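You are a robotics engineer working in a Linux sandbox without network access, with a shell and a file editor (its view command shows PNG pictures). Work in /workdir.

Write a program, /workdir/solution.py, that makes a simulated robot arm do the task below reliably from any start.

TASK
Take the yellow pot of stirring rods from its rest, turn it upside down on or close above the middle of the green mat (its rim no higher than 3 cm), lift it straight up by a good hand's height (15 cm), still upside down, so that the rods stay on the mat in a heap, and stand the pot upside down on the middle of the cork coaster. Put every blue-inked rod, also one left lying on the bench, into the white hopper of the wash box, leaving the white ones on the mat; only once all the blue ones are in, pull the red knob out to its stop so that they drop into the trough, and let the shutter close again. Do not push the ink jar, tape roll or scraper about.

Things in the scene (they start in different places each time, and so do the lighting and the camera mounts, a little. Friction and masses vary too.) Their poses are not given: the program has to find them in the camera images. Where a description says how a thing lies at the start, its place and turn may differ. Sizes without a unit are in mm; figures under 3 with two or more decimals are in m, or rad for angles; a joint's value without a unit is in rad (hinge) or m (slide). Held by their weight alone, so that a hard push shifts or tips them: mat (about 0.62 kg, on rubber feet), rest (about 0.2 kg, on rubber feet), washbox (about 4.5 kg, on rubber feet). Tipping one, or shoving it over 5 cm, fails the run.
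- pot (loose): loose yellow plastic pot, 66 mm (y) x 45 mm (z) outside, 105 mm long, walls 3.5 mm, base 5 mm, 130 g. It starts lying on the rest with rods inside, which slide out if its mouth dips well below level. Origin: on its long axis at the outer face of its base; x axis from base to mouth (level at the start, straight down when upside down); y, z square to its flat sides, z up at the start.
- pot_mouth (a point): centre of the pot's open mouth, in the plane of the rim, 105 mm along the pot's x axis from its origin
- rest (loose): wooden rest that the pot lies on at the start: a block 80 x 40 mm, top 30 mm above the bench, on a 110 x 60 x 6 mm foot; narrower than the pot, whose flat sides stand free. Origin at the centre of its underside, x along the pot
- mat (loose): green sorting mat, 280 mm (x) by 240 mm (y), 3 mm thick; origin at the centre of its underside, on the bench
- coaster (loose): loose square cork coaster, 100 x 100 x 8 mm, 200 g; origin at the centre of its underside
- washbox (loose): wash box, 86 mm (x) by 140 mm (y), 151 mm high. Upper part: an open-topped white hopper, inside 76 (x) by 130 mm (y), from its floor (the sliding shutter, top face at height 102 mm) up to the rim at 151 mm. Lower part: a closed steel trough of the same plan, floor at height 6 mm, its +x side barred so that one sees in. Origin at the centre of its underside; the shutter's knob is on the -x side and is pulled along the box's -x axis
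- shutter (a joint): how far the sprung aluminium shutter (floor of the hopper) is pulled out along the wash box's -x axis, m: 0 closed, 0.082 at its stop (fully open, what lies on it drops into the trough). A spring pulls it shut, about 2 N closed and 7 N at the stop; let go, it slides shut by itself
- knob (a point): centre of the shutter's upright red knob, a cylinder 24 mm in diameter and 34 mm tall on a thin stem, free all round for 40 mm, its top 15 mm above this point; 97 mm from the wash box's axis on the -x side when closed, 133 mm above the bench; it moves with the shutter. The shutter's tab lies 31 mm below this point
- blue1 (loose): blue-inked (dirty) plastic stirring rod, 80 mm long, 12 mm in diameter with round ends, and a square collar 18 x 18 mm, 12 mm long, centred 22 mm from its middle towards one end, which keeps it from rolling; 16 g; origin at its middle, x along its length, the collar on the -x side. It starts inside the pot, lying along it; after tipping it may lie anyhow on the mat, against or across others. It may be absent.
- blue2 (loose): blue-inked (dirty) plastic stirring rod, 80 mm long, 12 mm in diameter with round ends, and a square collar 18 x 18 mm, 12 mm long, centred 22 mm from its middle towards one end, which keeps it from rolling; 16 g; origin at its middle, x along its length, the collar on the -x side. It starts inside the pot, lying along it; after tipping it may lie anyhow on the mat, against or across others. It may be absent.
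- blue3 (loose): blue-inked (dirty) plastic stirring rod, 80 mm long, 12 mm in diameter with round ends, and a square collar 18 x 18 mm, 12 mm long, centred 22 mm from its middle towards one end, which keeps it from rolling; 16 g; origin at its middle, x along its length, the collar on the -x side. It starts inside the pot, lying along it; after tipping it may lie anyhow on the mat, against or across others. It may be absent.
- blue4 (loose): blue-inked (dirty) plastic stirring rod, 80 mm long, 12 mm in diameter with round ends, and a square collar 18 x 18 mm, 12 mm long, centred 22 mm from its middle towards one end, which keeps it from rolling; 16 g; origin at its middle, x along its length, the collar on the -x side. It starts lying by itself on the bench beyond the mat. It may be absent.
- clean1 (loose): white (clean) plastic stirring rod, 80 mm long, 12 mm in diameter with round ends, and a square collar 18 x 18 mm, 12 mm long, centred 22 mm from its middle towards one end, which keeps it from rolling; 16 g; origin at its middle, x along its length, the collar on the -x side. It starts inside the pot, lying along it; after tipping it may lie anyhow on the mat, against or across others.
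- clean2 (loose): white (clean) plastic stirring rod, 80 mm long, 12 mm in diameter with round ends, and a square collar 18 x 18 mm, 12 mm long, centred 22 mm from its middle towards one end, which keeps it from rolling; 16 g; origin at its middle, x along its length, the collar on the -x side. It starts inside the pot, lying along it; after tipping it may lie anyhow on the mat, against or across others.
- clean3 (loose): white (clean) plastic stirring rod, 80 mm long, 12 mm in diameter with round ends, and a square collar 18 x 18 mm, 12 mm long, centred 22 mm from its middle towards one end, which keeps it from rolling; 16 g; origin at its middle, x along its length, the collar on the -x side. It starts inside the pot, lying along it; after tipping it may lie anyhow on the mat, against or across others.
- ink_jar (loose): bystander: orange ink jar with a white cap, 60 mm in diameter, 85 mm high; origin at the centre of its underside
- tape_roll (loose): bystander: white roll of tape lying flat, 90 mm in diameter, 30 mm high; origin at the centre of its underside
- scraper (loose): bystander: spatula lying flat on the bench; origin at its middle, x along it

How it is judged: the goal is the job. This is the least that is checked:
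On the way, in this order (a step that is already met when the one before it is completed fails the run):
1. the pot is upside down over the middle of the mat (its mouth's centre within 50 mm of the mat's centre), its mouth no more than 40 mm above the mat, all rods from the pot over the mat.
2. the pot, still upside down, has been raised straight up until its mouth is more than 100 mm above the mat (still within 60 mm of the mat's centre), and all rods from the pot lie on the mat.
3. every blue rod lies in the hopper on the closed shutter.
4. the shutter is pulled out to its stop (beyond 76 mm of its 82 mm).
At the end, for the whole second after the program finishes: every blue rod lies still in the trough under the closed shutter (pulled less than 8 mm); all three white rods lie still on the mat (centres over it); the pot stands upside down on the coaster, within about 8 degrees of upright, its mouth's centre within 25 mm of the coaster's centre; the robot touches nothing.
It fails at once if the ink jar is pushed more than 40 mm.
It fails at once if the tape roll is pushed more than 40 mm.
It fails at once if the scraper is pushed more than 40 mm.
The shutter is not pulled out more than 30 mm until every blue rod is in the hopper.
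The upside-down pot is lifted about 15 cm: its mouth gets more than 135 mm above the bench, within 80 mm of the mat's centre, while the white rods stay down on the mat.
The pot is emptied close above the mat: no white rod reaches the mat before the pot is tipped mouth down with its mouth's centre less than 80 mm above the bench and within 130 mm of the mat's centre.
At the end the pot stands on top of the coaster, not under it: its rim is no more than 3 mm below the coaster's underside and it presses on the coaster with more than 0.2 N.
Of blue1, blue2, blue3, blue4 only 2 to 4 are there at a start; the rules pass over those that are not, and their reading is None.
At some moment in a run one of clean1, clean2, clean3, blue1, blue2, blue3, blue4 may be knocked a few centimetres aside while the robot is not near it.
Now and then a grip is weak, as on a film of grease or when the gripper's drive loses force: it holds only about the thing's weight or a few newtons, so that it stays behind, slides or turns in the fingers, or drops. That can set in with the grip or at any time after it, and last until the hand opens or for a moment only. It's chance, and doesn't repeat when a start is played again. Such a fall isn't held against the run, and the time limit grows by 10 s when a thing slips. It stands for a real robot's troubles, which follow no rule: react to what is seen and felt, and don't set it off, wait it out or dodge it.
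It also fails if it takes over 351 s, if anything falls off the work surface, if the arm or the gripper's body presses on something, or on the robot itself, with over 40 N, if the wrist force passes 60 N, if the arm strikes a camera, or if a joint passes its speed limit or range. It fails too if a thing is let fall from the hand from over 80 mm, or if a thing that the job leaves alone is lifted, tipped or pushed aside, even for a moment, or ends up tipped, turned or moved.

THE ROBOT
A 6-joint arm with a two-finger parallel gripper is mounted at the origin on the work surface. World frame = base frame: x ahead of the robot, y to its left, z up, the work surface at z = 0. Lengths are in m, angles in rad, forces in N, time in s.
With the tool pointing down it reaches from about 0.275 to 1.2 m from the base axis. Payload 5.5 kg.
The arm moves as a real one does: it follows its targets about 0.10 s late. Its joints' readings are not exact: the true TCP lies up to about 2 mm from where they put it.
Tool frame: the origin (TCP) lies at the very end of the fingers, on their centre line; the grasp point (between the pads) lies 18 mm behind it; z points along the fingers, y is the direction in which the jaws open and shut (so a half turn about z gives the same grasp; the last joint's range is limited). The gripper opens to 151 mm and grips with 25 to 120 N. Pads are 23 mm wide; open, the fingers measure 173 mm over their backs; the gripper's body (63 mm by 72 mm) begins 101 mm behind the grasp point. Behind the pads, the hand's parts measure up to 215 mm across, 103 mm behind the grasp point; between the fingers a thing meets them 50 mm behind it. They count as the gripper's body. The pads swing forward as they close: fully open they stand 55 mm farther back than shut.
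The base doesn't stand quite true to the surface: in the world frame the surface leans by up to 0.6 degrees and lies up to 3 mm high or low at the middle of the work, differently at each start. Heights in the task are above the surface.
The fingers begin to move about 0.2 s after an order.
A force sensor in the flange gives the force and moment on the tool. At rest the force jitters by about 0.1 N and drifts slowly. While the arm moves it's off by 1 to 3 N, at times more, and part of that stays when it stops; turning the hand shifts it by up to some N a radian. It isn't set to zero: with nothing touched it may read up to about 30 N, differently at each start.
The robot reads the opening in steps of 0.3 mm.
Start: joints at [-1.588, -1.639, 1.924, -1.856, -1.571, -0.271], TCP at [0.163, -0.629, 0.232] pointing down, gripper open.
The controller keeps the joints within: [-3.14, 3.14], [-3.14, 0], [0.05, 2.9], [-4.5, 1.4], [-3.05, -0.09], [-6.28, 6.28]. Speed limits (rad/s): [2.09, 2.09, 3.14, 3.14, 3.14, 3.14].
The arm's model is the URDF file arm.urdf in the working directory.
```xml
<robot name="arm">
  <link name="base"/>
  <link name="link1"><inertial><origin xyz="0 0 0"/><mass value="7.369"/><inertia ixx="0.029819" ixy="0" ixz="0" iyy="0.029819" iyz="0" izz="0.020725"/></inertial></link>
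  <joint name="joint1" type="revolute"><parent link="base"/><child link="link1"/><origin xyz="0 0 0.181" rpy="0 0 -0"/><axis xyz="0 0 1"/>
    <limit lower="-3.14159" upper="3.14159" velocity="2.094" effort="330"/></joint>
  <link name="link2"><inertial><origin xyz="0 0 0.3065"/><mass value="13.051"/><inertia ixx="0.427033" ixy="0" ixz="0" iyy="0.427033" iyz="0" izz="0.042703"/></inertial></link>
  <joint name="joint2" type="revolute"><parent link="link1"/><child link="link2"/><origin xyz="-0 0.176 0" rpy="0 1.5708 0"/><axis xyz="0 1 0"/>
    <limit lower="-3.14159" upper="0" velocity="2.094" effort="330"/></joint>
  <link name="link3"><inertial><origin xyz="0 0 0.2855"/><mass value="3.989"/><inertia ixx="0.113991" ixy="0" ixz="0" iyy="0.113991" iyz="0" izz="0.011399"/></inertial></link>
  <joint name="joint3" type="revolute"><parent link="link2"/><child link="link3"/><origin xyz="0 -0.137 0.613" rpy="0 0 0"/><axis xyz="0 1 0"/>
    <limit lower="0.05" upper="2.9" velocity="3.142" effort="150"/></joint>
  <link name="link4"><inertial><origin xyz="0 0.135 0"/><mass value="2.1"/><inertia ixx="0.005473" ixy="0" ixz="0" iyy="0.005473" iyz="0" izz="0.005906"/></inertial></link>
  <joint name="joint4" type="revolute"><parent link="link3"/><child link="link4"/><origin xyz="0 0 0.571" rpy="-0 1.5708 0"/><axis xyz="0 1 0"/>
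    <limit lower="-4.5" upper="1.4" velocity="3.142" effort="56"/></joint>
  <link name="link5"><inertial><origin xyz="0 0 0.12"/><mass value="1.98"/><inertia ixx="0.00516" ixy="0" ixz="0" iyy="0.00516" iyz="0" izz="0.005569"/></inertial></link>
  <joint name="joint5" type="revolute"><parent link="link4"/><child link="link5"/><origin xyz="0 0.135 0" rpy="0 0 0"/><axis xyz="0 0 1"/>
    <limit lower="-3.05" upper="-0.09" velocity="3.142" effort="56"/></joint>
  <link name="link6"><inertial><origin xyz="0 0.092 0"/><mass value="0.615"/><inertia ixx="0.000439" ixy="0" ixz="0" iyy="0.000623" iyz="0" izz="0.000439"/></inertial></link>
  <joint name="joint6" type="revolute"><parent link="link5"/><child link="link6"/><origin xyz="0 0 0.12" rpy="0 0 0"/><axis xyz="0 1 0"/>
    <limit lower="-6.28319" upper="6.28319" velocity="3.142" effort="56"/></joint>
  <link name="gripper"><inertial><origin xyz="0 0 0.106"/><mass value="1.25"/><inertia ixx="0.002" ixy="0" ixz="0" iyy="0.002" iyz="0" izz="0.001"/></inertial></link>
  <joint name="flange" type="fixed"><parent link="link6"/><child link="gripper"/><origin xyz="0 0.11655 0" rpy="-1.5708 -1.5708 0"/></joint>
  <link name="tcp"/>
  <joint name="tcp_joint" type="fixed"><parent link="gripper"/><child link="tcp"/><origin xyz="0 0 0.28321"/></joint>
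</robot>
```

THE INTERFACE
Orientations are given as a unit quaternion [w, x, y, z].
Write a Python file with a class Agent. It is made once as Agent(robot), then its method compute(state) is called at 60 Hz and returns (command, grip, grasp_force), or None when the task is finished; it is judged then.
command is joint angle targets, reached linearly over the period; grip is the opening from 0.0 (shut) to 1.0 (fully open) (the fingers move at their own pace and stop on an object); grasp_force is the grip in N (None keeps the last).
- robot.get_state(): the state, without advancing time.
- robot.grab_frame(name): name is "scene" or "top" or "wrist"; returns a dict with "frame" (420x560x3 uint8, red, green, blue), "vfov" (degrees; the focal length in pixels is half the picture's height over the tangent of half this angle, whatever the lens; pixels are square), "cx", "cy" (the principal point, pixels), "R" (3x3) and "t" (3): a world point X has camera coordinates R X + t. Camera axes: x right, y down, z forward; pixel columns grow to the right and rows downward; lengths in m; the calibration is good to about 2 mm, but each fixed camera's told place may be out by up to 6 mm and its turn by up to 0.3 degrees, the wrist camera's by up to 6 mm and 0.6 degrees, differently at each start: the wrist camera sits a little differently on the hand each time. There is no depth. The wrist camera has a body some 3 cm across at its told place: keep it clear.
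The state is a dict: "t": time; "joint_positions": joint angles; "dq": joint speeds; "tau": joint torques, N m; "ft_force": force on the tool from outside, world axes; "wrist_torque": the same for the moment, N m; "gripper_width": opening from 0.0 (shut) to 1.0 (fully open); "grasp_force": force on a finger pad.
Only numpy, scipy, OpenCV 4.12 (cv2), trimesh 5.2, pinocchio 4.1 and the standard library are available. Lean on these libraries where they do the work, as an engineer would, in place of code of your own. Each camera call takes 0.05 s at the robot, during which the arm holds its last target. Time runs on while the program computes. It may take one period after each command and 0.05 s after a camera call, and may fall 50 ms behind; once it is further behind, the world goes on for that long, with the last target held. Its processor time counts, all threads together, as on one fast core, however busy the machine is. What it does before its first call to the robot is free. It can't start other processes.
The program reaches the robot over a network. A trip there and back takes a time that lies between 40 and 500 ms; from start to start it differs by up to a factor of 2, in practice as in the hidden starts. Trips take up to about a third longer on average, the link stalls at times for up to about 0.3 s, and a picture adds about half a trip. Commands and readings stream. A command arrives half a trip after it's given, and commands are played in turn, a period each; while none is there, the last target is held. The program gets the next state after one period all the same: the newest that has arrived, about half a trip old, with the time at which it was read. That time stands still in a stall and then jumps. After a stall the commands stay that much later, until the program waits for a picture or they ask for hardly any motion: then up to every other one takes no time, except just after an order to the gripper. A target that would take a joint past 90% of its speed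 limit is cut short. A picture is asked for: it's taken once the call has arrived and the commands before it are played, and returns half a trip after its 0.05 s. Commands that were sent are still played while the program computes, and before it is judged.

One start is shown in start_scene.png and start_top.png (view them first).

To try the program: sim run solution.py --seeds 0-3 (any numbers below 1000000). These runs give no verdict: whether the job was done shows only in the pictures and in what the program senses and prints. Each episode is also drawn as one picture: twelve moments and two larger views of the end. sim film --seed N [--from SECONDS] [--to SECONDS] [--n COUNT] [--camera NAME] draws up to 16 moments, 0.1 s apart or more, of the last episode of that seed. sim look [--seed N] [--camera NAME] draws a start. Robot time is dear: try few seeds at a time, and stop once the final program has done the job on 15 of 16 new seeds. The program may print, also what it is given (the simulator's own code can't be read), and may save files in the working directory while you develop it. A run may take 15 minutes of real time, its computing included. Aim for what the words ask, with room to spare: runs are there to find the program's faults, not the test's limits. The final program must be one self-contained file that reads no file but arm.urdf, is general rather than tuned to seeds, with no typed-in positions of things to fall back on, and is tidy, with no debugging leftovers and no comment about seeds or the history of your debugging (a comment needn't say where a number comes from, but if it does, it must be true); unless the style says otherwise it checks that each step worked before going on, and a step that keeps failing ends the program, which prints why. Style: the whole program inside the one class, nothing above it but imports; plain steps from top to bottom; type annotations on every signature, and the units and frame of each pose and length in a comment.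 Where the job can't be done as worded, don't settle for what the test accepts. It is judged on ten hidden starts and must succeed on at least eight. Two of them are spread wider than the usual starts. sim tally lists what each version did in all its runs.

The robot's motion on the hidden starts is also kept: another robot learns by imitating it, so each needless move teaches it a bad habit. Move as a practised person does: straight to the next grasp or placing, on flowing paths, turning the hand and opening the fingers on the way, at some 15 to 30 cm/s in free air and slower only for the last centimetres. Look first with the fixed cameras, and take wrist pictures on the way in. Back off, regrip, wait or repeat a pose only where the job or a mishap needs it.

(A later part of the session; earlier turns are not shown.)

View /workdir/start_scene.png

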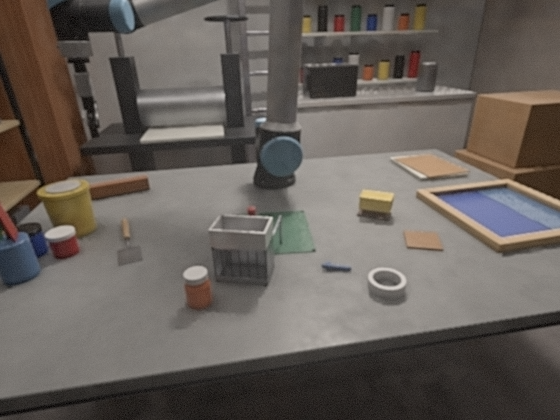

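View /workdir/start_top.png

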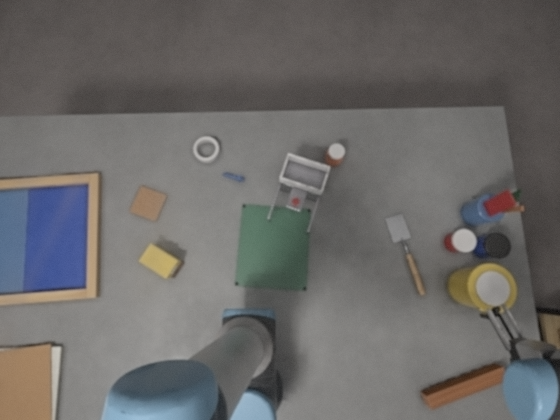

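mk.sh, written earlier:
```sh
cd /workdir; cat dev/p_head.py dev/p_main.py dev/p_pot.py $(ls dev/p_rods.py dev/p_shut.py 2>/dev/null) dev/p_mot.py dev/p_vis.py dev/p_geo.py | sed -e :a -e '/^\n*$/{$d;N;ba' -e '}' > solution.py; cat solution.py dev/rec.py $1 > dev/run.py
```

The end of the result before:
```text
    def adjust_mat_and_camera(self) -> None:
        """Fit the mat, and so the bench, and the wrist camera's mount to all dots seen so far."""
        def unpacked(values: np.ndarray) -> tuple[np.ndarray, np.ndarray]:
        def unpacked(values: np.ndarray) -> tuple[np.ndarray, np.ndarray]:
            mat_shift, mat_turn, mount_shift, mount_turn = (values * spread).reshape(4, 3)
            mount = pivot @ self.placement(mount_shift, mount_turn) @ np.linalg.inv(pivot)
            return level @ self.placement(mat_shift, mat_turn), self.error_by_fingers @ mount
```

```bash
cd /workdir && cat > dev/p_head.py <<'E'
from collections.abc import Callable, Generator, Sequence
from itertools import product
from operator import attrgetter, itemgetter
from types import SimpleNamespace
from typing import Any

import cv2
import numpy as np
import pinocchio as pin
from scipy.optimize import least_squares
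from scipy.spatial.distance import cdist


class Agent:
    """Empties the pot on the mat, stands it on the coaster and sends the blue rods to the trough.

    Lengths are in m, angles in rad, forces in N, times in s, and places, poses and placements in
    the world frame, unless a comment says otherwise.

    hand pose: [x, y, z, yaw, lean], that is the TCP, the level direction square to the jaws that
        points away from the wrist camera, and how far the fingers lean from straight down to it.
    placement: a 4x4 matrix from a thing's own frame to the world frame.
    view: a picture with its camera's placement and lens, and a mask of what the hand hides.
    rod: its colour, its `ends` (the centres of its collar and of its far end), the world z of
        the `floor` under it, a `score` for how clearly it is seen, and whether it is `near` the
        place looked at.
    site: a `place` on the mat or bench where rods are expected, their rough `yaw`, and whether
        they may be `crowded`.
    grasp: a rod, the hand `pose` that grips it, the hand pose of `entry` to which the fingers
        come down, its `width` there, the fingers' `opening`, their `margin` to other rods, the
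        world z `above` all rods near it, and a cost.
    """

    Step = Generator[None, None, Any]  # yields once per control period
    Legs = Sequence[tuple[np.ndarray, float]]  # hand poses, each with the speed (m/s) towards it
    Rods = Views = Sequence[SimpleNamespace]

    # The arm.
    RATE = 60  # commands per s
    FAST = 0.28  # m/s in free air
    TURN_SPEED = 1.5  # rad/s of the hand
    JOINT_SPEED = np.array([1.6, 1.6, 2.3, 2.3, 2.3, 2.3])  # rad/s, about 3/4 of the limits
    JOINT_LOW = np.array([-3.0, -3.0, 0.3, -4.3, -2.85, -6.0])  # rad, inside the joints' ranges
    JOINT_HIGH = np.array([3.0, -0.15, 2.72, 1.2, -0.29, 6.0])
    ARM_ZONE = 0.27  # m round the base axis, where the hand cannot work
    UP = np.array([0.0, 0.0, 1.0])

    # The hand.
    GRIP_FORCE = 25.0  # N; gentle, so that a thing gives way in the fingers if it jams
    FULL_OPENING = 0.151  # m between the pads
    LINK = 0.0795  # m, the links on which the fingers swing
    PAD_CENTRE, PAD_WIDTH = 0.018, 0.023  # m: from the fingertips to the grasp point, and across
    # Outline edges of one fully open finger as the wrist camera sees it: m, tool frame.
    FINGER_EDGES = np.array([
        [[-9.6, 76.0, -55.0], [8.6, 76.0, -55.0]],
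        [[11.2, 80.5, -55.0], [11.2, 84.2, -55.0]],
        [[10.0, 86.8, -59.0], [10.0, 86.8, -82.0]],
        [[12.0, 14.5, -116.6], [12.0, 51.3, -104.45]],
        [[8.8, 8.4, -122.0], [11.5, 8.4, -122.0]],
        [[15.0, 0.0, -131.9], [15.0, 6.0, -131.9]],
    ]) / 1000
    # Balls that fill the gripper's body and the wrist camera: x, y, z, radius in m, tool frame.
    HAND_BALLS = np.array([[0, 0, -0.15, 0.038], [0, 0, -0.19, 0.046], [0, 0, -0.23, 0.046],
                           [0, 0, -0.28, 0.05], [0, 0, -0.33, 0.055], [0.08, 0, -0.223, 0.028]])

    # The things. Colours are a hue and its tolerance, in degrees.
    YELLOW, GREEN, CORK, BLUE = (52, 14), (146, 30), (28, 9), (222, 18)
    RED, ORANGE = (0, 9), (18, 8)
    # Boxes are [lowest corner, highest corner]: m, each in its thing's own frame.
    POT = np.array([[0.0, -0.033, -0.0225], [0.105, 0.033, 0.0225]])
    MAT = np.array([[-0.14, -0.12, 0.003], [0.14, 0.12, 0.003]])
    COASTER = np.array([[-0.05, -0.05, 0.0], [0.05, 0.05, 0.008]])
    REST = np.array([[-0.055, -0.03, 0.0], [0.055, 0.03, 0.03]])
    HOPPER = np.array([[-0.043, -0.07, 0.0], [0.043, 0.07, 0.151]])
    WASH_BOX = (HOPPER,
                np.array([[-0.118, -0.032, 0.095], [-0.043, 0.032, 0.104]]),  # the shutter's tab
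                np.array([[-0.109, -0.012, 0.104], [-0.085, 0.012, 0.148]]),  # the knob
                np.array([[-0.168, 0.06, 0.092], [-0.043, 0.072, 0.106]]),  # two rails
                np.array([[-0.168, -0.072, 0.092], [-0.043, -0.06, 0.106]]),
                np.array([[-0.168, 0.06, 0.0], [-0.15, 0.072, 0.1]]),  # their legs
                np.array([[-0.168, -0.072, 0.0], [-0.15, -0.06, 0.1]]))
    BYSTANDERS = (("jar", 0.03, 0.085), ("tape", 0.045, 0.03))  # name, radius and height in m
    KNOB = np.array([-0.097, 0.0, 0.133])  # m, wash box frame, shutter closed
    SHUTTER_TOP, SHUTTER_TRAVEL = 0.102, 0.082  # m, wash box frame
    MAT_DOT = np.array([0.1335, 0.1144, 0.003])  # m, mat frame: the black dot in one corner
    ROD_ENDS = np.array([-0.022, 0.034])  # m along a rod from its middle
    ROD_AT_REST = np.array([0.009, 0.006])  # m, how high a rod's ends lie over a flat floor
    FLAT = (0.01, 0.01, 1e-4, 1e-4, 1e-4, 0.1)  # m and rad: the doubt about a thing standing flat

    # The way of working.
    POT_LEAN = np.radians(20)  # of the fingers towards the mouth when they take the lying pot
    RIM_HEIGHT = 0.026  # m above the mat while the pot is turned over
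    HEAP_HEIGHT = 0.039  # m, a little more than two collars on top of each other
    LIFT = 0.15  # m, of the emptied pot
    ROD_OPENING = 0.03  # m, on the way to a rod
    MOST_TRIES, MOST_ROD_VISITS = 4, 20

    class Failure(Exception):
        """A step has failed for good."""

    class Slip(Exception):
        """The thing that should be in the hand is not held as it should be."""

E
cat > dev/p_main.py <<'E'
    def __init__(self, robot: Any) -> None:
        cv2.setNumThreads(1)
        self.robot = robot
        self.model = pin.buildModelFromUrdf("arm.urdf")
        self.data = self.model.createData()
        self.tcp = self.model.getFrameId("tcp")
        self.state: dict[str, Any] = {}
        self.joints, self.pose = np.zeros(6), np.zeros(5)  # the last command, and its hand pose
        self.grip = self.FULL_OPENING  # m, the ordered opening
        self.held_width: float | None = None  # m, the opening on the thing being carried
        self.load = np.zeros((0, 3))  # m, tool frame: points of the thing being carried
        self.lost_at = np.zeros(3)  # m, where a thing that has slipped was last held
        self.way_out: Agent.Legs = []  # how the hand leaves what it has just let go

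        self.mount = np.eye(4)  # the wrist camera's told placement in the tool frame
        # Each camera's true placement in the frame of its told one.
        self.camera_error = {name: np.eye(4) for name in ("top", "scene", "wrist")}
        self.error_by_fingers = np.eye(4)  # the wrist camera's, as the fingers alone show it
        self.sightings: list[SimpleNamespace] = []  # of the mat's dots by the wrist camera
        self.overview = SimpleNamespace()  # the top camera's first view
        self.bench = np.zeros(3)  # the bench is the plane z = a x + b y + c
        self.places: dict[str, np.ndarray] = {}  # placements of things, by name
        self.box_measured = False  # the wash box has been seen from near

        self.pot_box = self.POT  # the pot's box, with y along the jaws
        self.pot_in_hand = np.eye(4)  # the pot's placement in the tool frame
        self.emptied = False  # the pot has been turned over and lifted off the rods
        self.heap_yaw = 0.0  # the direction in which the rods have slid out
        self.rod_sites: list[SimpleNamespace] = []  # where rods are yet to be looked at
        self.empty_sites: list[SimpleNamespace] = []  # where the hand has looked in vain
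        self.clutter = np.zeros((0, 3))  # m, white spots on the mat that fit no rod
        self.failed_grasps: list[np.ndarray] = []  # hand poses
        self.rod_in_hand = np.zeros((2, 3))  # m, tool frame: the ends of the rod being carried
        self.in_hopper = 0  # how many rods have gone there
        self.steps = self.job()

    def compute(self, state: dict[str, Any]) -> tuple[np.ndarray, float, float] | None:
        """Advance the job by one control period."""
        self.state = state
        try:
            next(self.steps)
        except StopIteration:
            return None
        except self.Failure as failure:
            self.report(f"stopped, because {failure}")
            return None
        return self.joints, self.grip / self.FULL_OPENING, self.GRIP_FORCE

    def job(self) -> Step:
        """The whole task, step by step."""
        self.survey()
        yield from self.measure_mat()
        yield from self.empty_pot_and_put_it_down()
        yield from self.put_blue_rods_in_hopper()
        yield from self.work_shutter()
        self.report("done; the blue rods are in the trough and the pot stands on the coaster")

    def require(self, condition: Any, why: str) -> None:
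        """End the program, saying why, unless the condition holds."""
        if not condition:
            raise self.Failure(why)

    def report(self, news: str) -> None:
        """Print something that has happened."""
        print(f"{self.state['t']:.1f} s: {news}.")

    # ------------------------------------------------------------------ where things are

    def survey(self) -> None:
        """Calibrate the wrist camera and find everything roughly, before moving."""
        self.joints = np.array(self.state["joint_positions"])
        tool = self.tool_at(self.joints)
        self.pose = np.r_[tool[:3, 3], self.yaw_of(-tool[:3, 0]), 0.0]
        self.calibrate_wrist_camera()
        self.overview = self.look("top")
        self.places["mat"] = self.find_flat_thing("mat", self.MAT, self.GREEN, 0.13)
        self.find_things_round_mat()

    def find_flat_thing(self, name: str, box: np.ndarray, colour: tuple[int, int],
                        least: float) -> np.ndarray:
        """The placement of a flat rectangular thing with at least some tint in the overview."""
        view = self.overview
        patch = self.best_patch(view, colour, least, box[1, 2], 2 * box[1, :2], name)
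        return self.fit(view, self.tint(view, colour), self.corners(box),
                        self.on_bench(patch.place, patch.yaw), self.FLAT, 4)[0]

    def find_things_round_mat(self) -> None:
        """Place the coaster, the pot on its rest, the wash box and the bystanders."""
        view = self.overview
        self.places["coaster"] = self.find_flat_thing("coaster", self.COASTER, self.CORK, 0.22)
        patch = self.best_patch(view, self.YELLOW, 0.2, 0.06, (0.125, 0.078), "pot")
        yaw = self.nearest_angle(patch.yaw, self.yaw_of(patch.place), np.pi)
        on_rest = self.placement([-self.POT[1, 0] / 2, 0, self.REST[1, 2] + self.POT[1, 2]])
        self.places["pot"], _ = self.fit(view, self.tint(view, self.YELLOW), self.corners(self.POT),
                                         self.on_bench(patch.place, yaw) @ on_rest, self.FLAT, 6)
        self.places["rest"] = self.places["pot"] @ np.linalg.inv(on_rest)
        self.places["box"] = self.find_wash_box(view)
        self.find_bystanders(view)

    def find_wash_box(self, view: SimpleNamespace) -> np.ndarray:
        """The wash box's placement: a red knob with the hopper's white rim beside it."""
        knobs = [patch.place for patch in self.patches(view, self.RED, 0.22, self.KNOB[2] + 0.01)
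                 if 0.012 < patch.size[0] < 0.05]
        self.require(knobs, "the red knob is not to be seen")
        loop = np.array([[-1, -1], [1, -1], [1, 1], [-1, 1], [-1, -1]])
        rims = [np.linspace(loop[:-1] * half, loop[1:] * half, 12, False).reshape(-1, 2)
                for half in self.HOPPER[1, :2] - 0.0025 + np.array([[0], [0.009], [-0.009]])]
        rims = np.dstack([rims, np.full((3, 48), self.HOPPER[1, 2])])  # on, outside and inside it
        tries = [self.on_bench(knob, yaw) @ self.placement([shift - self.KNOB[0], 0, 0]) for
                 knob, yaw, shift in product(knobs, np.radians(range(0, 360, 2)), (-3e-3, 0, 3e-3))]
        pixels = self.project(view, np.array([self.apply(box, rims) for box in tries]))
        white = self.sample(self.whiteness(view), pixels)
        ridge = np.clip(2 * white[:, 0] - white[:, 1] - white[:, 2], -0.3, 0.5).mean(1)
        self.require(ridge.max() > 0.15, "the hopper is not to be seen")
        return tries[ridge.argmax()]

    def find_bystanders(self, view: SimpleNamespace) -> None:
        """Place the tape roll, a white ring, and the ink jar, a white disc above an orange side."""
        def ring(image: np.ndarray, height: float, radius: float) -> np.ndarray:
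            """The image's mean on a ring of some height and radius (m) round each grid point."""
            plan = self.sample(image, self.project(view, grid + height * self.UP))
            kernel = (np.abs(offsets - radius) < 0.004).astype(np.float32)
            return cv2.filter2D(plan, -1, kernel / kernel.sum())

        steps = np.arange(-100, 101) * 0.005
        grid = self.grid(steps, steps, 0.0) + self.places["mat"][:3, 3]
        offsets = np.hypot(*np.meshgrid(steps[88:113], steps[88:113]))
        white, orange = self.whiteness(view), self.tint(view, self.ORANGE)
        tape = ring(white, 0.03, 0.038) - np.maximum(ring(white, 0.03, 0.02),
                                                     ring(white, 0.03, 0.054))
        jar = (ring(white, 0.085, 0.018) - ring(white, 0.085, 0.037)
               + 3 * np.minimum(ring(orange, 0.02, 0.025), 0.06))
        possible = np.all(np.abs(self.project(view, grid) - view.centre) < view.centre - 35, -1)
        possible &= np.hypot(grid[..., 0], grid[..., 1]) > self.ARM_ZONE
        for name, score in (("tape", tape), ("jar", jar)):
            self.places[name] = self.on_bench(grid[possible][score[possible].argmax()])

    def measure_mat(self) -> Step:
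        """Measure the mat on the way to the pot; that gives the bench and corrects the overview."""
        rough = self.places["mat"]
        yaw = self.nearest_angle(self.yaw_of(self.places["pot"][:3, 0]), self.pose[3])
        yaw = (2 * yaw + self.pose[3]) / 3
        pose = np.r_[rough[:3, 3] - 0.015 * self.heading(yaw) + 0.26 * self.UP, yaw, 0.0]
        yield from self.move([(pose, self.FAST)])
        view = yield from self.glance()
        self.places["mat"], share = self.fit(
            view, self.tint(view, self.GREEN), self.corners(self.MAT), rough,
            [0.01, 0.01, 0.002, 0.003, 0.003, 0.03], 20)
        self.require(share > 0.3, "the wrist camera does not see the mat")
        self.sight_mat_dots(view)
        error = self.placement(self.overview.camera[:3, :3].T @ (self.places["mat"] - rough)[:3, 3])
        self.camera_error["top"], self.overview.camera = error, self.overview.camera @ error
        self.find_things_round_mat()
        self.rod_sites = self.blue_patches(self.overview)

    def sight_mat_dots(self, view: SimpleNamespace) -> None:
        """Add the mat's corner dots in a wrist view to those seen before, and adjust to all."""
        count = len(self.sightings)
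        for dot in self.MAT_DOT * np.array([[1, 1, 1], [1, -1, 1], [-1, 1, 1], [-1, -1, 1]]):
            rim = self.project(view, self.apply(self.places["mat"], dot + self.circle(0.0055, 0)))
            low, high = np.int32(rim.min(0)) - 7, np.int32(rim.max(0)) + 9
            window = np.s_[low[1]:high[1], low[0]:high[0]]
            if low.min() < 0 or np.any(high > view.hidden.shape[::-1]) or view.hidden[window].any():
                continue
            value = view.hsv[window][..., 2]
            dark = np.uint8(value < np.percentile(value, [4, 50]).mean())
            _, _, stats, centres = cv2.connectedComponentsWithStats(dark)
            for (_, _, width, height, area), centre in zip(stats[1:], centres[1:]):
                if (0.7 < area / cv2.contourArea(np.float32(rim)) < 1.5
                        and np.abs([width, height] - np.ptp(rim, axis=0)).max() < 3):
                    self.sightings.append(SimpleNamespace(
                        told=view.told, focal=view.focal, centre=view.centre, dot=dot,
                        pixel=centre + low))
        if len(self.sightings) > count:
            self.adjust_mat_and_camera()
            view.camera = view.told @ self.camera_error["wrist"]

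    def adjust_mat_and_camera(self) -> None:
        """Fit the mat, and so the bench, and the wrist camera's mount to all dots seen so far."""
        def unpacked(values: np.ndarray) -> tuple[np.ndarray, np.ndarray]:
            """The mat's placement and the camera's error."""
            mat_shift, mat_turn, mount_shift, mount_turn = (values * spread).reshape(4, 3)
            mount = pivot @ self.placement(mount_shift, mount_turn) @ np.linalg.inv(pivot)
            return level @ self.placement(mat_shift, mat_turn), self.error_by_fingers @ mount

        def costs(values: np.ndarray) -> np.ndarray:
            """How far the dots are off, with outliers damped, and how far the values are."""
            mat, error = unpacked(values)
            for seen in self.sightings:
                seen.camera = seen.told @ error
            off = np.ravel([self.project(seen, self.apply(mat, seen.dot)) - seen.pixel
                            for seen in self.sightings]) / 0.25
            return np.r_[off / (1 + off ** 2 / 4) ** 0.25, values]

        mat = self.places["mat"]
        level = self.placement(mat[:3, 3], [0, 0, self.yaw_of(mat[:3, 0])])
        pivot = self.placement([0, 0.02, 0.18])  # m, camera frame: between the open fingertips
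        spread = np.repeat([0.01, 0.007, 0.0004, 0.003], 3)  # m and rad, of the mat and the mount
        mat, self.camera_error["wrist"] = unpacked(
            least_squares(costs, np.zeros(12), method="lm", ftol=1e-3).x)
        slope = -mat[:2, 2] / mat[2, 2]
        self.places["mat"], self.bench = mat, np.r_[slope, mat[2, 3] - slope @ mat[:2, 3]]
        for name in ("coaster", "rest", "box", "jar", "tape"):
            self.places[name][2, 3] = self.bench_height(self.places[name][:3, 3])

E
cat > dev/p_pot.py <<'E'
    # ------------------------------------------------------------------ the pot

    def empty_pot_and_put_it_down(self) -> Step:
        """Take the pot, empty it on the mat and stand it on the coaster; retake it if it slips."""
        for _ in range(2 * self.MOST_TRIES):
            try:
                if self.held_width is None:
                    yield from self.take_pot()
                if not self.emptied:
                    yield from self.turn_pot_over()
                if self.emptied:
                    yield from self.stand_pot_on_coaster()
                    return
                self.report("the pot has turned in the fingers; turning it over again")
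            except self.Slip:
                self.report("the pot is not where it should be; looking for it")
                yield from self.find_lost_pot()
        raise self.Failure("the pot keeps slipping")

    def take_pot(self) -> Step:
        """Come in from behind the pot's base, measure the pot from near, and grip it."""
        width = 2 * self.pot_box[1, 1]
        for _ in range(2):
            yield from self.travel(self.shifted(self.pot_grasp(), 0.06, 0.05), width + 0.032)
            view = yield from self.glance()
            self.lost_at = self.apply(self.places["pot"], self.pot_box.mean(0))
            pot, share = self.fit_pot(view, self.places["pot"], [8, 8, 2], [0.01, 0.01, 0.05], 24)
            if share < 0.5:
                raise self.Slip
            self.places["pot"] = pot
            if self.base_shows(view):
                break
            self.require(pot[2, 0] > -0.8, "the pot stands with its mouth up")
            self.places["pot"] = pot @ self.placement([self.POT[1, 0], 0, 0], [0, 0, np.pi])
        else:
            raise self.Failure("neither end of the pot looks like its base")
        grasp = self.pot_grasp()
        yield from self.move([(self.shifted(grasp, back=0.03), 0.2), (grasp, 0.1)])
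        yield from self.take_hold(width - 0.005, width + 0.005)
        self.hold_pot(self.hand_placement(self.pose), pot)

    def pot_grasp(self) -> np.ndarray:
        """The hand pose that grips the pot's sides.

        A lying pot is taken at its centre of mass and from a little behind, so that the hand stays
        above the bench when the pot is upside down; one that already stands so is taken from above.
        """
        pot = self.places["pot"]
        yaw = self.nearest_angle(self.yaw_of(pot[:3, 1]) - np.pi / 2, self.pose[3])
        dip = np.arcsin(-pot[2, 0])
        point = np.array([0.047, 0, self.pot_box[1, 2] - 0.0185])  # m, pot frame
        lean = self.POT_LEAN - dip
        if dip > 1.0:
            point, lean = np.array([0.025, 0, 0]), 0.0
        return self.hand_pose(self.pads(2 * self.pot_box[1, 1]), self.apply(pot, point), yaw, lean)

    def fit_pot(self, view: SimpleNamespace, guess: np.ndarray, shifts: Sequence[float],
                turns: Sequence[float], reach: int) -> tuple[np.ndarray, float]:
        """Fit the pot's outline; `shifts` (mm) and `turns` (rad) are the doubt in its own frame."""
        return self.fit(view, self.tint(view, self.YELLOW), self.corners(self.pot_box), guess,
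                        np.r_[np.divide(shifts, 1000), turns], reach)

    def base_shows(self, view: SimpleNamespace) -> bool:
        """Whether the pot's end at its origin is closed: a pale label in a yellow face."""
        grid = np.roll(self.grid(np.linspace(-1, 1, 7), np.linspace(-1, 1, 7), 0.0), 1, -1)
        label, face = (self.project(view, self.apply(self.places["pot"], points))
                       for points in (grid * 0.006, grid[::6, ::6] * (self.pot_box[1] - 0.005)))
        yellow, value = self.tint(view, self.YELLOW), self.sample(view.hsv[..., 2], label)
        level = self.sample(yellow, face).min()
        return bool(level > 0.15 and self.sample(yellow, label).max() < 0.6 * level
                    and np.ptp(value) < 0.4 * value.max())

    def turn_pot_over(self) -> Step:
        """Carry the pot level to the mat, turn it over low down, and lift it straight up.

        The upper lip may meet rods that lie two deep, so its last centimetre is felt. If it does,
        the rim nudges the top ones off sideways and comes down again.
        """
        yaw = self.heap_yaw = self.best_yaw(self.pouring_poses, self.pouring_cost)
        lifted = self.shifted(self.pose, 0.045)
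        over = self.shifted(self.pouring_poses(yaw)[0], 0.025)
        carry = self.route(lifted, over, self.held_width, ignore=["pot", "rest"])
        yield from self.move([(lifted, 0.15), *carry])
        yield from self.measure_pot_in_hand()
        if not self.grip_is_firm():
            yield from self.set_pot_down()
        clear = np.arccos((self.HEAP_HEIGHT - self.RIM_HEIGHT) / (2 * self.pot_box[1, 2]))
        yield from self.move([(pose, 0.15) for pose in self.pouring_poses(yaw, clear)], 0.3)
        down = self.pouring_pose(yaw, np.pi / 2)
        touched = yield from self.creep(down, 1.0, self.UP, 5.0)
        for aside in (0.018, -0.018):
            if touched:
                pot = self.hand_placement(self.pose) @ self.pot_in_hand
                upper_lip = self.apply(pot, self.pot_box[1] * [1, 0, 1])
                spare = upper_lip[2] - self.floor_height(upper_lip) - self.RIM_HEIGHT
                beside = down + np.r_[aside * self.heading(yaw + np.pi / 2), 0, 0]
                yield from self.move([(self.shifted(beside, min(spare, 0.011)), 0.06)], 0.25)
                touched = yield from self.creep(beside, 0.8, self.UP, 5.0)
        yield from self.move([(self.shifted(self.pose, self.LIFT), 0.2)])
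        yield from self.measure_pot_in_hand()
        self.emptied = self.level_lean() - self.pose[4] > np.radians(75)

    def pouring_pose(self, yaw: float, dip: float) -> np.ndarray:
        """The hand pose with the pot's lower lip just above the mat and its mouth dipped by `dip`.

        The lip is short of the mat's middle, as the rods slide out ahead of it, and it draws back
        a little from them as the upper lip comes down.
        """
        lip = self.pot_box[1] * [1, 0, -1]
        short = np.interp(dip, np.radians([45, 75]), [0.035, 0.048])
        place = self.apply(self.places["mat"], (self.MAT[1, 2] + self.RIM_HEIGHT) * self.UP)
        return self.pot_pose(lip, place - short * self.heading(yaw), yaw, dip)

    def pouring_poses(self, yaw: float, last: float = np.pi / 2) -> list[np.ndarray]:
        """Hand poses that turn the pot from its present dip to the dip `last`."""
        first = np.clip(self.level_lean() - self.pose[4], 0, last)
        return [self.pouring_pose(yaw, dip) for dip in np.linspace(first, last, 13)]

    def pouring_cost(self, yaw: float) -> float:
        """Prefer little turning, and much mat ahead of the mouth for the rods to slide on."""
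        ahead = np.abs(self.heading(yaw) @ self.places["mat"][:3, :2]) + 1e-6
        return self.turning_cost(yaw) + 25 * max(0.15 - np.min(self.MAT[1, :2] / ahead), 0)

    def turning_cost(self, yaw: float) -> float:
        """Prefer little turning."""
        return abs(yaw - self.pose[3])

    def best_yaw(self, poses_at: Callable[[float], list[np.ndarray]],
                 cost_of: Callable[[float], float]) -> float:
        """The cheapest yaw at which the arm can take a series of hand poses with room to spare."""
        best, lowest = None, np.inf
        yaws = self.pose[3] + np.radians(range(-150, 151, 10))
        for cost, yaw in sorted((cost_of(yaw), yaw) for yaw in yaws):
            if cost >= lowest:
                break
            poses = poses_at(yaw)
            path = self.reach(poses)
            if path is not None:
                gap = min(self.clearance(pose, self.held_width, joints, ["pot"])
                          for pose, joints in zip(poses[::2], path[::2]))
                cost += 100 * max(0.025 - gap, 0)
                if gap > 0.005 and cost < lowest:
                    best, lowest = yaw, cost
        self.require(best is not None, "there is no room for the hand with the pot")
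        return best

    def stand_pot_on_coaster(self) -> Step:
        """Lower the upside-down pot until the coaster is felt, let go, and see that it stands."""
        yaw = self.best_yaw(self.coaster_poses, self.turning_cost)
        over = self.coaster_poses(yaw)[0]
        start = self.shifted(self.pose, max(over[2] - self.pose[2], 0))
        carry = self.route(start, over, self.held_width, ignore=["pot"])
        yield from self.move([(start, 0.2), *carry])
        yield from self.measure_pot_in_hand()
        _, near, down = self.coaster_poses(yaw)
        yield from self.move([(self.shifted(down, 0.015), 0.12), (near, 0.06)], 0.3)
        yield from self.creep(self.shifted(down, -0.007), 1.5, self.UP, 2.0)
        pot = self.hand_placement(self.pose) @ self.pot_in_hand
        self.lost_at = pot[:3, 3]
        yield from self.open_fingers(self.held_width + 0.03)
        yield from self.move([(self.shifted(self.pose, 0.045, 0.06), 0.2)])
        pot, share = self.fit_pot((yield from self.glance()), pot, [2, 5, 5], [0.03] * 3, 16)
        mouth = self.local("coaster", self.apply(pot, self.pot_box[1] * [1, 0, 0]))
        if share < 0.5 or pot[2, 0] > -0.99 or np.hypot(*mouth[:2]) > 0.018:
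            raise self.Slip
        self.places["pot"] = pot

    def coaster_poses(self, yaw: float) -> list[np.ndarray]:
        """Hand poses with the pot upside down 4 cm above the coaster, just above it, and on it."""
        middle = self.apply(self.places["coaster"], self.COASTER[1] * self.UP)
        down = self.pot_pose(self.pot_box[1] * [1, 0, 0], middle, yaw, np.pi / 2)
        return [self.shifted(down, 0.04), self.shifted(down, 0.003), down]

    def hold_pot(self, tool: np.ndarray, pot: np.ndarray) -> None:
        """Note how the pot sits in the hand, given the placements of both."""
        self.pot_in_hand = np.linalg.inv(tool) @ pot
        self.load = self.apply(self.pot_in_hand, self.corners(self.pot_box))

    def level_lean(self) -> float:
        """The hand's lean at which the pot in it is level."""
        return float(np.arctan2(self.pot_in_hand[2, 0], -self.pot_in_hand[0, 0]))

    def pot_pose(self, point: np.ndarray, place: np.ndarray, yaw: float, dip: float) -> np.ndarray:
        """The hand pose that puts `point` (m, pot frame) at `place`, the mouth dipped by `dip`."""
        lean = self.level_lean() - dip
        return self.hand_pose(self.apply(self.pot_in_hand, point), place, yaw, lean)

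    def measure_pot_in_hand(self) -> Step:
        """Find how the pot sits in the fingers; set it down if it cannot be stood upside down so."""
        view = yield from self.glance()
        self.sight_mat_dots(view)
        pads, fits = self.pads(self.held_width), []
        for turn, slid in product((0, 0.25, -0.25, 0.5, -0.5, 0.8, -0.8), (0, 0.013, 0.026, 0.04)):
            turned = self.placement(pads, [0, turn, 0]) @ self.placement(-pads) @ self.pot_in_hand
            guess = self.placement(-slid * self.UP) @ view.tool @ turned
            fits.append(self.fit_pot(view, guess, [4, 3, 4], [0.01, 0.08, 0.01], 16))
            if fits[-1][1] > 0.8:
                break
        pot, share = max(fits, key=itemgetter(1))
        if share > 0.55:
            self.hold_pot(view.tool, pot)
        if share <= 0.55 or self.level_lean() < self.POT_LEAN / 2:
            yield from self.set_pot_down()

    def set_pot_down(self) -> Step:
        """Lower a pot that is badly held until it touches something, and raise Slip."""
        lowest = self.apply(self.hand_placement(self.pose), self.load)[:, 2].min()
        drop = lowest - self.floor_height(self.pose[:3])
        if drop > 0.05:
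            yield from self.move([(self.shifted(self.pose, 0.05 - drop), 0.15)])
        yield from self.creep(self.shifted(self.pose, -min(drop, 0.05)), 4.0, self.UP, 3.0)
        self.lost_at = self.pose[:3]
        raise self.Slip

    def find_lost_pot(self) -> Step:
        """Let go, rise, and find on which of its faces the pot has come to lie."""
        yield from self.open_fingers(max(self.opening(), 2 * self.pot_box[1, 1]) + 0.03)
        yaw, clear = self.pose[3], self.shifted(self.pose, 0.04, 0.05)
        risen = self.shifted(clear, max(0.2 - clear[2], 0))
        over = np.r_[self.lost_at[:2] + 0.03 * self.heading(yaw)[:2], 0.24, yaw, 0.0]
        yield from self.move([(clear, 0.15), (risen, self.FAST), (over, self.FAST)])
        view = yield from self.glance()
        patch = self.best_patch(view, self.YELLOW, 0.2, 0.045, (0.115, 0.075), "pot")
        # The ways to lie or stand: its box, its dip, its middle's height (m), and a turn.
        lying = [(box, 0.0, under + box[1, 2], turn) for box in (self.POT, self.POT[:, [0, 2, 1]])
                 for under in (0.002, self.REST[1, 2]) for turn in (0.0, 0.3, -0.3)]
        standing = [(self.POT, np.pi / 2, 0.056, turn) for turn in np.radians(range(0, 180, 30))]
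        yellow, fits = self.tint(view, self.YELLOW), []
        for box, dip, height, turn in lying + standing:
            middle = self.unproject(view, self.project(view, patch.place[None]), height)[0]
            turned = self.placement(middle, [0, 0, self.nearest_angle(patch.yaw + turn, yaw, np.pi)])
            pot, share = self.fit(view, yellow, self.corners(box) - box.mean(0),
                                  turned @ self.placement([0, 0, 0], [0, dip, 0]),
                                  [0.01, 0.01, 0.01, 0.05, 0.1, 0.1], 20)
            fits.append((pot @ self.placement(-box.mean(0)), box, share))
        self.places["pot"], self.pot_box, share = max(fits, key=itemgetter(2))
        self.require(share > 0.5, "the pot cannot be made out")

E
cat > dev/p_mot.py <<'E'
    # ------------------------------------------------------------------ moving

    def travel(self, goal: np.ndarray, opening: float, then: Legs = ()) -> Step:
        """Leave what has been let go, and flow on to `goal` and beyond, going to `opening` (m)."""
        out, self.way_out = self.way_out, []
        legs = self.route(out[-1][0] if out else self.pose, goal, opening)
        yield from self.move([*out, *legs, *then], opening=opening, after=len(out))

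    def route(self, start: np.ndarray, goal: np.ndarray, opening: float, room: float = 0.025,
              ignore: Sequence[str] = ()) -> Legs:
        """Legs between two hand poses that keep some `room` (m): straight, or else arched."""
        def gap(pose: np.ndarray) -> float:
            """The hand's clearance (m) at a pose."""
            return self.clearance(pose, max(opening, self.opening()), None, ignore)

        wanted = min(room, 0.9 * gap(start), 0.9 * gap(goal))
        top, ways = max(start[2], goal[2]), [[start, goal]]
        for rise, part in ((0, 0.5), (0, 0.25), (0, 0), (0.04, 0.25), (0.04, 0), (0.1, 0)):
            vias = [start + part * (goal - start), goal + part * (start - goal)]
            if rise == 0:
                vias = [vias[int(start[2] > goal[2])]]
            ways.append([start, *(np.r_[via[:2], top + rise, via[3:]] for via in vias), goal])
        for way in ways:
            if all(gap(pose) >= wanted for first, last in zip(way, way[1:])
                   for pose in self.between(first, last, 0.03)):
                break
        return [(pose, self.FAST) for pose in way[1:]]

    def move(self, legs: Legs, blend: float = 0.4, opening: float | None = None,
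             after: int = 0) -> Step:
        """Flow through hand poses, each reached at its speed (m/s), with corners rounded.

        `blend` (s) is the time taken to change speed. The fingers go to `opening` (m) `after`
        some number of legs. Raises Slip, after braking, if the thing carried is lost on the way.
        """
        poses, times, starts, joints = [self.pose], [0.0], [], self.joints
        for goal, speed in legs:
            starts.append(times[-1])
            for pose in self.between(poses[-1], goal, 0.02):
                last, joints = joints, self.solve(pose, joints, 0.08)
                self.require(joints is not None, "the arm cannot reach the next pose")
                change = pose - poses[-1]
                times.append(times[-1] + max(np.linalg.norm(change[:3]) / speed, 1e-4,
                                             np.abs(change[3:]).max() / self.TURN_SPEED,
                                             np.max(np.abs(joints - last) / self.JOINT_SPEED)))
                poses.append(pose)
        window = np.hanning(int(blend * self.RATE) + 2)[1:-1]
        ticks = np.arange(1 - len(window), times[-1] * self.RATE + len(window)) / self.RATE
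        path = np.column_stack([np.interp(ticks, times, axis) for axis in np.transpose(poses)])
        tick, lost = 0, False
        while tick + len(window) <= len(path):
            yield from self.command(window @ path[tick:tick + len(window)] / window.sum())
            tick += 1
            if opening is not None and tick > starts[after] * self.RATE:
                self.grip = opening
            if not lost and self.has_slipped():
                lost, self.lost_at = True, self.tool_at(self.state["joint_positions"])[:3, 3]
                path = np.pad(path[:tick + len(window)], ((0, len(window)), (0, 0)), "edge")
        if lost:
            raise self.Slip

    def creep(self, goal: np.ndarray, seconds: float, against: np.ndarray, limit: float) -> Step:
        """Go slowly to a hand pose, feeling for a force along the unit vector `against`.

        If that rises by `limit` (N), return to just before where it began and give True.
        """
        path = np.linspace(self.pose, goal, int(seconds * self.RATE) + 2)
        sent, forces = [self.joints], []
        for pose in path[1:]:
            yield from self.command(pose)
            sent.append(self.joints)
            forces.append(self.state["ft_force"] @ against)
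            if forces[-1] - np.median(forces[-20:]) > limit:
                reached = np.abs(sent - self.state["joint_positions"]).sum(1).argmin()
                yield from self.command(path[0] + (reached - 5) * (path[1] - path[0]))
                return True
        return False

    def command(self, pose: np.ndarray) -> Step:
        """Order one hand pose for one period."""
        joints = self.solve(pose, self.joints, 0.08)
        self.require(joints is not None, "the arm cannot reach the next pose")
        self.joints, self.pose = joints, pose
        yield

    def wait(self, seconds: float) -> Step:
        """Hold still."""
        for _ in range(round(seconds * self.RATE)):
            yield

    def take_hold(self, least: float, most: float, shut: float = 0.0) -> Step:
        """Grip a thing between `least` and `most` wide, closing no further than `shut` (all m).

        The hand gives way if the fingers press on something beneath them, and a grip that feels
        weak is taken anew. Raises Slip if the thing is not there.
        """
        for _ in range(self.MOST_TRIES):
            self.grip, free, openings = shut, self.state["ft_force"] @ self.UP, [self.opening()]
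            for _ in range(3 * self.RATE):
                pressing = self.state["ft_force"] @ self.UP - free > 8.0
                yield from self.command(self.shifted(self.pose, 0.0002 * pressing))
                openings.append(self.opening())
                stopped = len(openings) > 7 and np.ptp(openings[-6:]) < 0.0004
                if stopped and (openings[-1] < openings[0] - 0.002 or self.grip_is_firm()):
                    break
            if not least < self.opening() < most:
                raise self.Slip
            if self.grip_is_firm():
                self.held_width = self.opening()
                return
            self.report("the grip is weak; taking it anew")
            yield from self.open_fingers(openings[0])
        raise self.Failure("the grip stays weak")

    def open_fingers(self, opening: float) -> Step:
        """Let go, and wait until the fingers are halfway to some opening (m)."""
        self.grip, self.held_width, self.load = opening, None, np.zeros((0, 3))
        halfway = (self.opening() + opening) / 2
        for _ in range(2 * self.RATE):
            yield
            if self.opening() >= halfway:
                return

    def opening(self) -> float:
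        """The measured distance (m) between the pads."""
        return self.state["gripper_width"] * self.FULL_OPENING

    def grip_is_firm(self) -> bool:
        """Whether the pads press with a good part of the ordered force."""
        return self.state["grasp_force"] > 0.5 * self.GRIP_FORCE

    def has_slipped(self) -> bool:
        """Whether the fingers have closed in on the place of the thing they carried."""
        if self.held_width is None:
            return False
        return self.opening() < (0.005 if self.held_width < 0.03 else self.held_width - 0.007)

    def clearance(self, pose: np.ndarray, opening: float, joints: np.ndarray | None = None,
                  ignore: Sequence[str] = ()) -> float:
        """The least gap (m) between the things on the bench and the hand, its load and wrist."""
        centres, radii = self.finger_balls(opening)
        centres = self.apply(self.hand_placement(pose),
                             np.vstack([centres, self.HAND_BALLS[:, :3], self.load]))
        radii = np.r_[radii, self.HAND_BALLS[:, 3], np.full(len(self.load), 0.006)]
        if joints is not None:
            centres = np.vstack([centres, self.joint_housings(joints)[-3:]])
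            radii = np.r_[radii, [0.075] * 3]
        return float((self.distance_to_things(centres, ignore) - radii).min())

    def distance_to_things(self, points: np.ndarray, ignore: Sequence[str] = ()) -> np.ndarray:
        """Distance (m) of world points from the nearest thing that stands on the bench."""
        boxes = [("rest", self.REST), ("pot", self.pot_box), *product(["box"], self.WASH_BOX)]
        gaps = [self.box_distance(self.local(name, points), box)
                for name, box in boxes if name not in ignore]
        for name, radius, height in self.BYSTANDERS:
            apart = points - self.places[name][:3, 3]
            side_view = np.stack([np.hypot(apart[..., 0], apart[..., 1]), apart[..., 2]], -1)
            gaps.append(self.box_distance(side_view, np.array([[-1, -1], [radius, height]])))
        return np.min(gaps, 0)

    def reach(self, poses: Sequence[np.ndarray]) -> list[np.ndarray] | None:
        """The joint angles along a series of hand poses; None if one is out of reach."""
        path = [self.joints]
        for pose in poses:
            path.append(self.solve(pose, path[-1]))
            if path[-1] is None:
                return None
        return path[1:]

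    @staticmethod
    def between(first: np.ndarray, last: np.ndarray, step: float) -> np.ndarray:
        """Hand poses on the straight way after `first` up to `last`, about `step` (m) apart."""
        length = max(np.linalg.norm((last - first)[:3]), 0.15 * np.abs(last - first)[3:].max())
        return np.linspace(first, last, int(length / step) + 2)[1:]

E
python3 - <<'E'
import sys; sys.path.insert(0,'dev'); from ed import *
rep('p_rodsee.py','arm_caps','joint_housings')
rep('p_geo.py','arm_caps','joint_housings')
rep('p_geo.py','''"""World centres (m) of the arm's joint housings, whose caps are blue."""''','''"""Centres (m) of the arm's joint housings, whose caps are blue; the wrist's come last."""''')
rep('p_vis.py','''            hidden=np.zeros(rgb.shape[:2], np.uint8), told=told, joints=self.joints,
''','''            hidden=np.zeros(rgb.shape[:2], np.uint8), joints=self.joints, told=told,
''')
rep('p_vis.py','''        sizes = view.focal * radii / np.maximum((centres - view.camera[:3, 3]) @ view.camera[:3, 2], 0.01)
        for pixel, size in zip(self.project(view, centres), sizes):
''','''        depths = np.maximum((centres - view.camera[:3, 3]) @ view.camera[:3, 2], 0.01)
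        for pixel, size in zip(self.project(view, centres), view.focal * radii / depths):
''')
rep('p_vis.py','''    def patches(''','''    @staticmethod
    def whiteness(view: SimpleNamespace) -> np.ndarray:
        """An image that is high where the view is bright and colourless."""
        return np.log(view.rgb.min(2) + 20) - np.maximum(view.hsv[..., 1] - 0.15, 0)

    def spots(self, view: SimpleNamespace, mask: np.ndarray) -> np.ndarray:
        """World points (m) at a rod's height, on every fourth pixel well inside a mask."""
        inside = cv2.erode(np.uint8(mask), np.ones((5, 5)))[::4, ::4]
        return self.unproject(view, 4 * np.argwhere(inside)[:, ::-1], 0.012)

    def patches(''')
sub('p_vis.py','                points = self.unproject(view, contour','        return found','''                points = self.unproject(view, contour[:, 0], height)[:, :2].astype(np.float32)
                middle, size, degrees = cv2.minAreaRect(points)
                found.append(SimpleNamespace(
                    place=np.r_[middle, self.bench_height(np.array(middle)) + height],
                    yaw=np.radians(degrees + (90 if size[0] < size[1] else 0)),
                    size=np.sort(size)[::-1], area=cv2.contourArea(points)))
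''')
rep('p_vis.py','''        def placed(shift: np.ndarray) -> np.ndarray:
''','''        def placed(shift: np.ndarray) -> np.ndarray:
            """The guess, shifted and turned by some multiples of the spread."""
''')
rep('p_vis.py','''        def errors(shift: np.ndarray) -> np.ndarray:
''','''        def errors(shift: np.ndarray) -> np.ndarray:
            """How far (pixels) the model's edges lie outside those found."""
''')
rep('p_vis.py','''        def costs(shift: np.ndarray) -> np.ndarray:
''','''        def costs(shift: np.ndarray) -> np.ndarray:
            """The errors, with outliers damped, and the pull towards the guess."""
''')
rep('p_vis.py','''        seen, share = fits[int(np.argmax([share for _, share in fits]))]
''','''        seen, share = max(fits, key=itemgetter(1))
''')
rep('p_vis.py','''    def sample(image: np.ndarray, pixels: np.ndarray, outside: float = 0.0) -> np.ndarray:
        """An image's values at an array of pixels with at least two axes before the last."""''','''    def sample(image: np.ndarray, pixels: np.ndarray, outside: float = 0.0) -> np.ndarray:
        """An image's values at an array of pixels, or the value `outside` beyond its border."""''')
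sub('p_geo.py','''    @staticmethod
    def circle''','''    @staticmethod
    def box_distance''','''    @staticmethod
    def grid(xs: np.ndarray, ys: np.ndarray, height: float) -> np.ndarray:
        """Points (m) on a level grid."""
        return np.dstack(np.meshgrid(xs, ys, [height]))

    @staticmethod
    def circle(radius: float, height: float) -> np.ndarray:
        """Points (m) on a level circle round the z axis."""
        angles = np.radians(np.arange(0, 360, 22.5))
        return np.c_[radius * np.cos(angles), radius * np.sin(angles), np.full_like(angles, height)]

    def cylinder(self, radius: float, low: float, high: float) -> np.ndarray:
        """Points (m) on the two rims of a cylinder round the z axis."""
        return np.vstack([self.circle(radius, low), self.circle(radius, high)])

''')
sub('p_geo.py','''    def on_bench''','''    def hand_placement''','''    def floor_height(self, place: np.ndarray) -> Any:
        """World z (m) of the mat's top where a place is over the mat, else of the bench."""
        return self.bench_height(place) + (self.inside_mat(place) > 0) * self.MAT[1, 2]

    def inside_mat(self, place: np.ndarray) -> Any:
        """How far (m) one or more places are inside the mat's edge, seen from above."""
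        return (self.MAT[1, :2] - np.abs(self.local("mat", place)[..., :2])).min(-1)

    def on_bench(self, place: np.ndarray, yaw: float = 0.0) -> np.ndarray:
        """The placement of a thing that stands on the bench under a place (m)."""
        return self.placement([*place[:2], self.bench_height(place)], [0, 0, yaw])

    def local(self, name: str, points: np.ndarray) -> np.ndarray:
        """World points (m) in the own frame of the thing with some name."""
        return (points - self.places[name][:3, 3]) @ self.places[name][:3, :3]

''')
sub('p_geo.py','''    def opening(self)''','''    def finger_balls''','''    def pads(self, opening: float) -> np.ndarray:
        """The grasp point (m, tool frame) at an opening (m)."""
        return np.array([0.0, 0.0, -self.PAD_CENTRE - self.setback(opening)])

''')
rep('p_geo.py','''    def hand_pose(self, point: np.ndarray, place: np.ndarray, yaw: float, lean: float) -> np.ndarray:''','''    def hand_pose(self, point: np.ndarray, place: np.ndarray, yaw: float,
                  lean: float) -> np.ndarray:''')
E
sh dev/mk.sh; awk 'length>100{print FILENAME":"FNR": "length": "$0}' dev/p_*.py; python3 -m pyflakes solution.py 2>&1 | head; cat dev/t2.py
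```

```text
dev/p_pot.py:189: 101:         """Find how the pot sits in the fingers; set it down if it cannot be stood upside down so."""
dev/p_pot.py:231: 101:             turned = self.placement(middle, [0, 0, self.nearest_angle(patch.yaw + turn, yaw, np.pi)])
dev/p_rods.py:78: 101:         return rod.score > 0.9 and -0.06 < self.inside_mat(self.rod_points(rod.ends, [0])[0]) < 0.006
dev/p_rods.py:143: 101:                 pose=pose, entry=pose if entry is None else np.r_[entry[:2], pose[2:]], above=above))
dev/p_rods.py:151: 101:         above = np.max((centres[:, 2] + radii)[apart.min(1) < 0.06], initial=axis[:, 2].max() + 0.01)
dev/p_rods.py:176: 101:         for (along, width), far in product(((-0.028, collar), (0.024, 0.012)), (0.057, 0.068, 0.08)):
dev/p_rods.py:210: 101:         for end, yaw, run_up in product(rod.ends, np.radians(range(0, 360, 20)), (0.03, 0.05, 0.07)):
dev/p_rods.py:214: 101:             gap = min(self.clearance(pose, 0.0) for pose in (start, stop, self.shifted(start, 0.05)))
dev/p_rods.py:218: 101:                 costs.append(run_up - 0.3 * inward @ way + 0.5 * abs(way @ (end - rod.ends.mean(0))))
dev/p_rods.py:235: 101:         legs = [*self.route(self.pose, self.shifted(over, 0.012), grasp.opening, 0.008), (over, 0.1)]
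import sys; sys.path.insert(0,'.')
from k import *
import solution,time
S,F=load(glob.glob('data/p1*')[0])
class R:
    def grab_frame(s,n): return s.f
a=solution.Agent(R()); a.state=F[2]['st']; ims=[]
for i in range(40):
    f=dict(F[2]); f['frame']=cv2.imread(f'data/top/{i}.png')[:,:,::-1].copy(); a.robot.f=f; v=a.look('top'); t=time.time()
    p=a.best_patch(v,a.GREEN,.13,0,(.28,.24),'mat'); a.places['mat']=a.on_bench(*p.place,p.yaw)
    try: a.find_things(v); print(i,(a.places['jar'][:2,3]).round(2),a.places['tape'][:2,3].round(2),end=' ')
    except Exception as e: print(i,repr(e))
    P=a.places; C=a.corners
    ims.append(draw(a,v,[a.apply(P['mat'],C(a.MAT)),a.apply(P['pot'],C(a.POT)),a.apply(P['coaster'],C(a.COASTER)),a.apply(P['box'],C(a.HOPPER)[1::2]),a.apply(P['jar'],a.circle(.03,.085)),a.apply(P['tape'],a.circle(.045,.03))],k=1,crop=(80,110,440,330)))
print(time.time()-t); sheet(ims,5)
```

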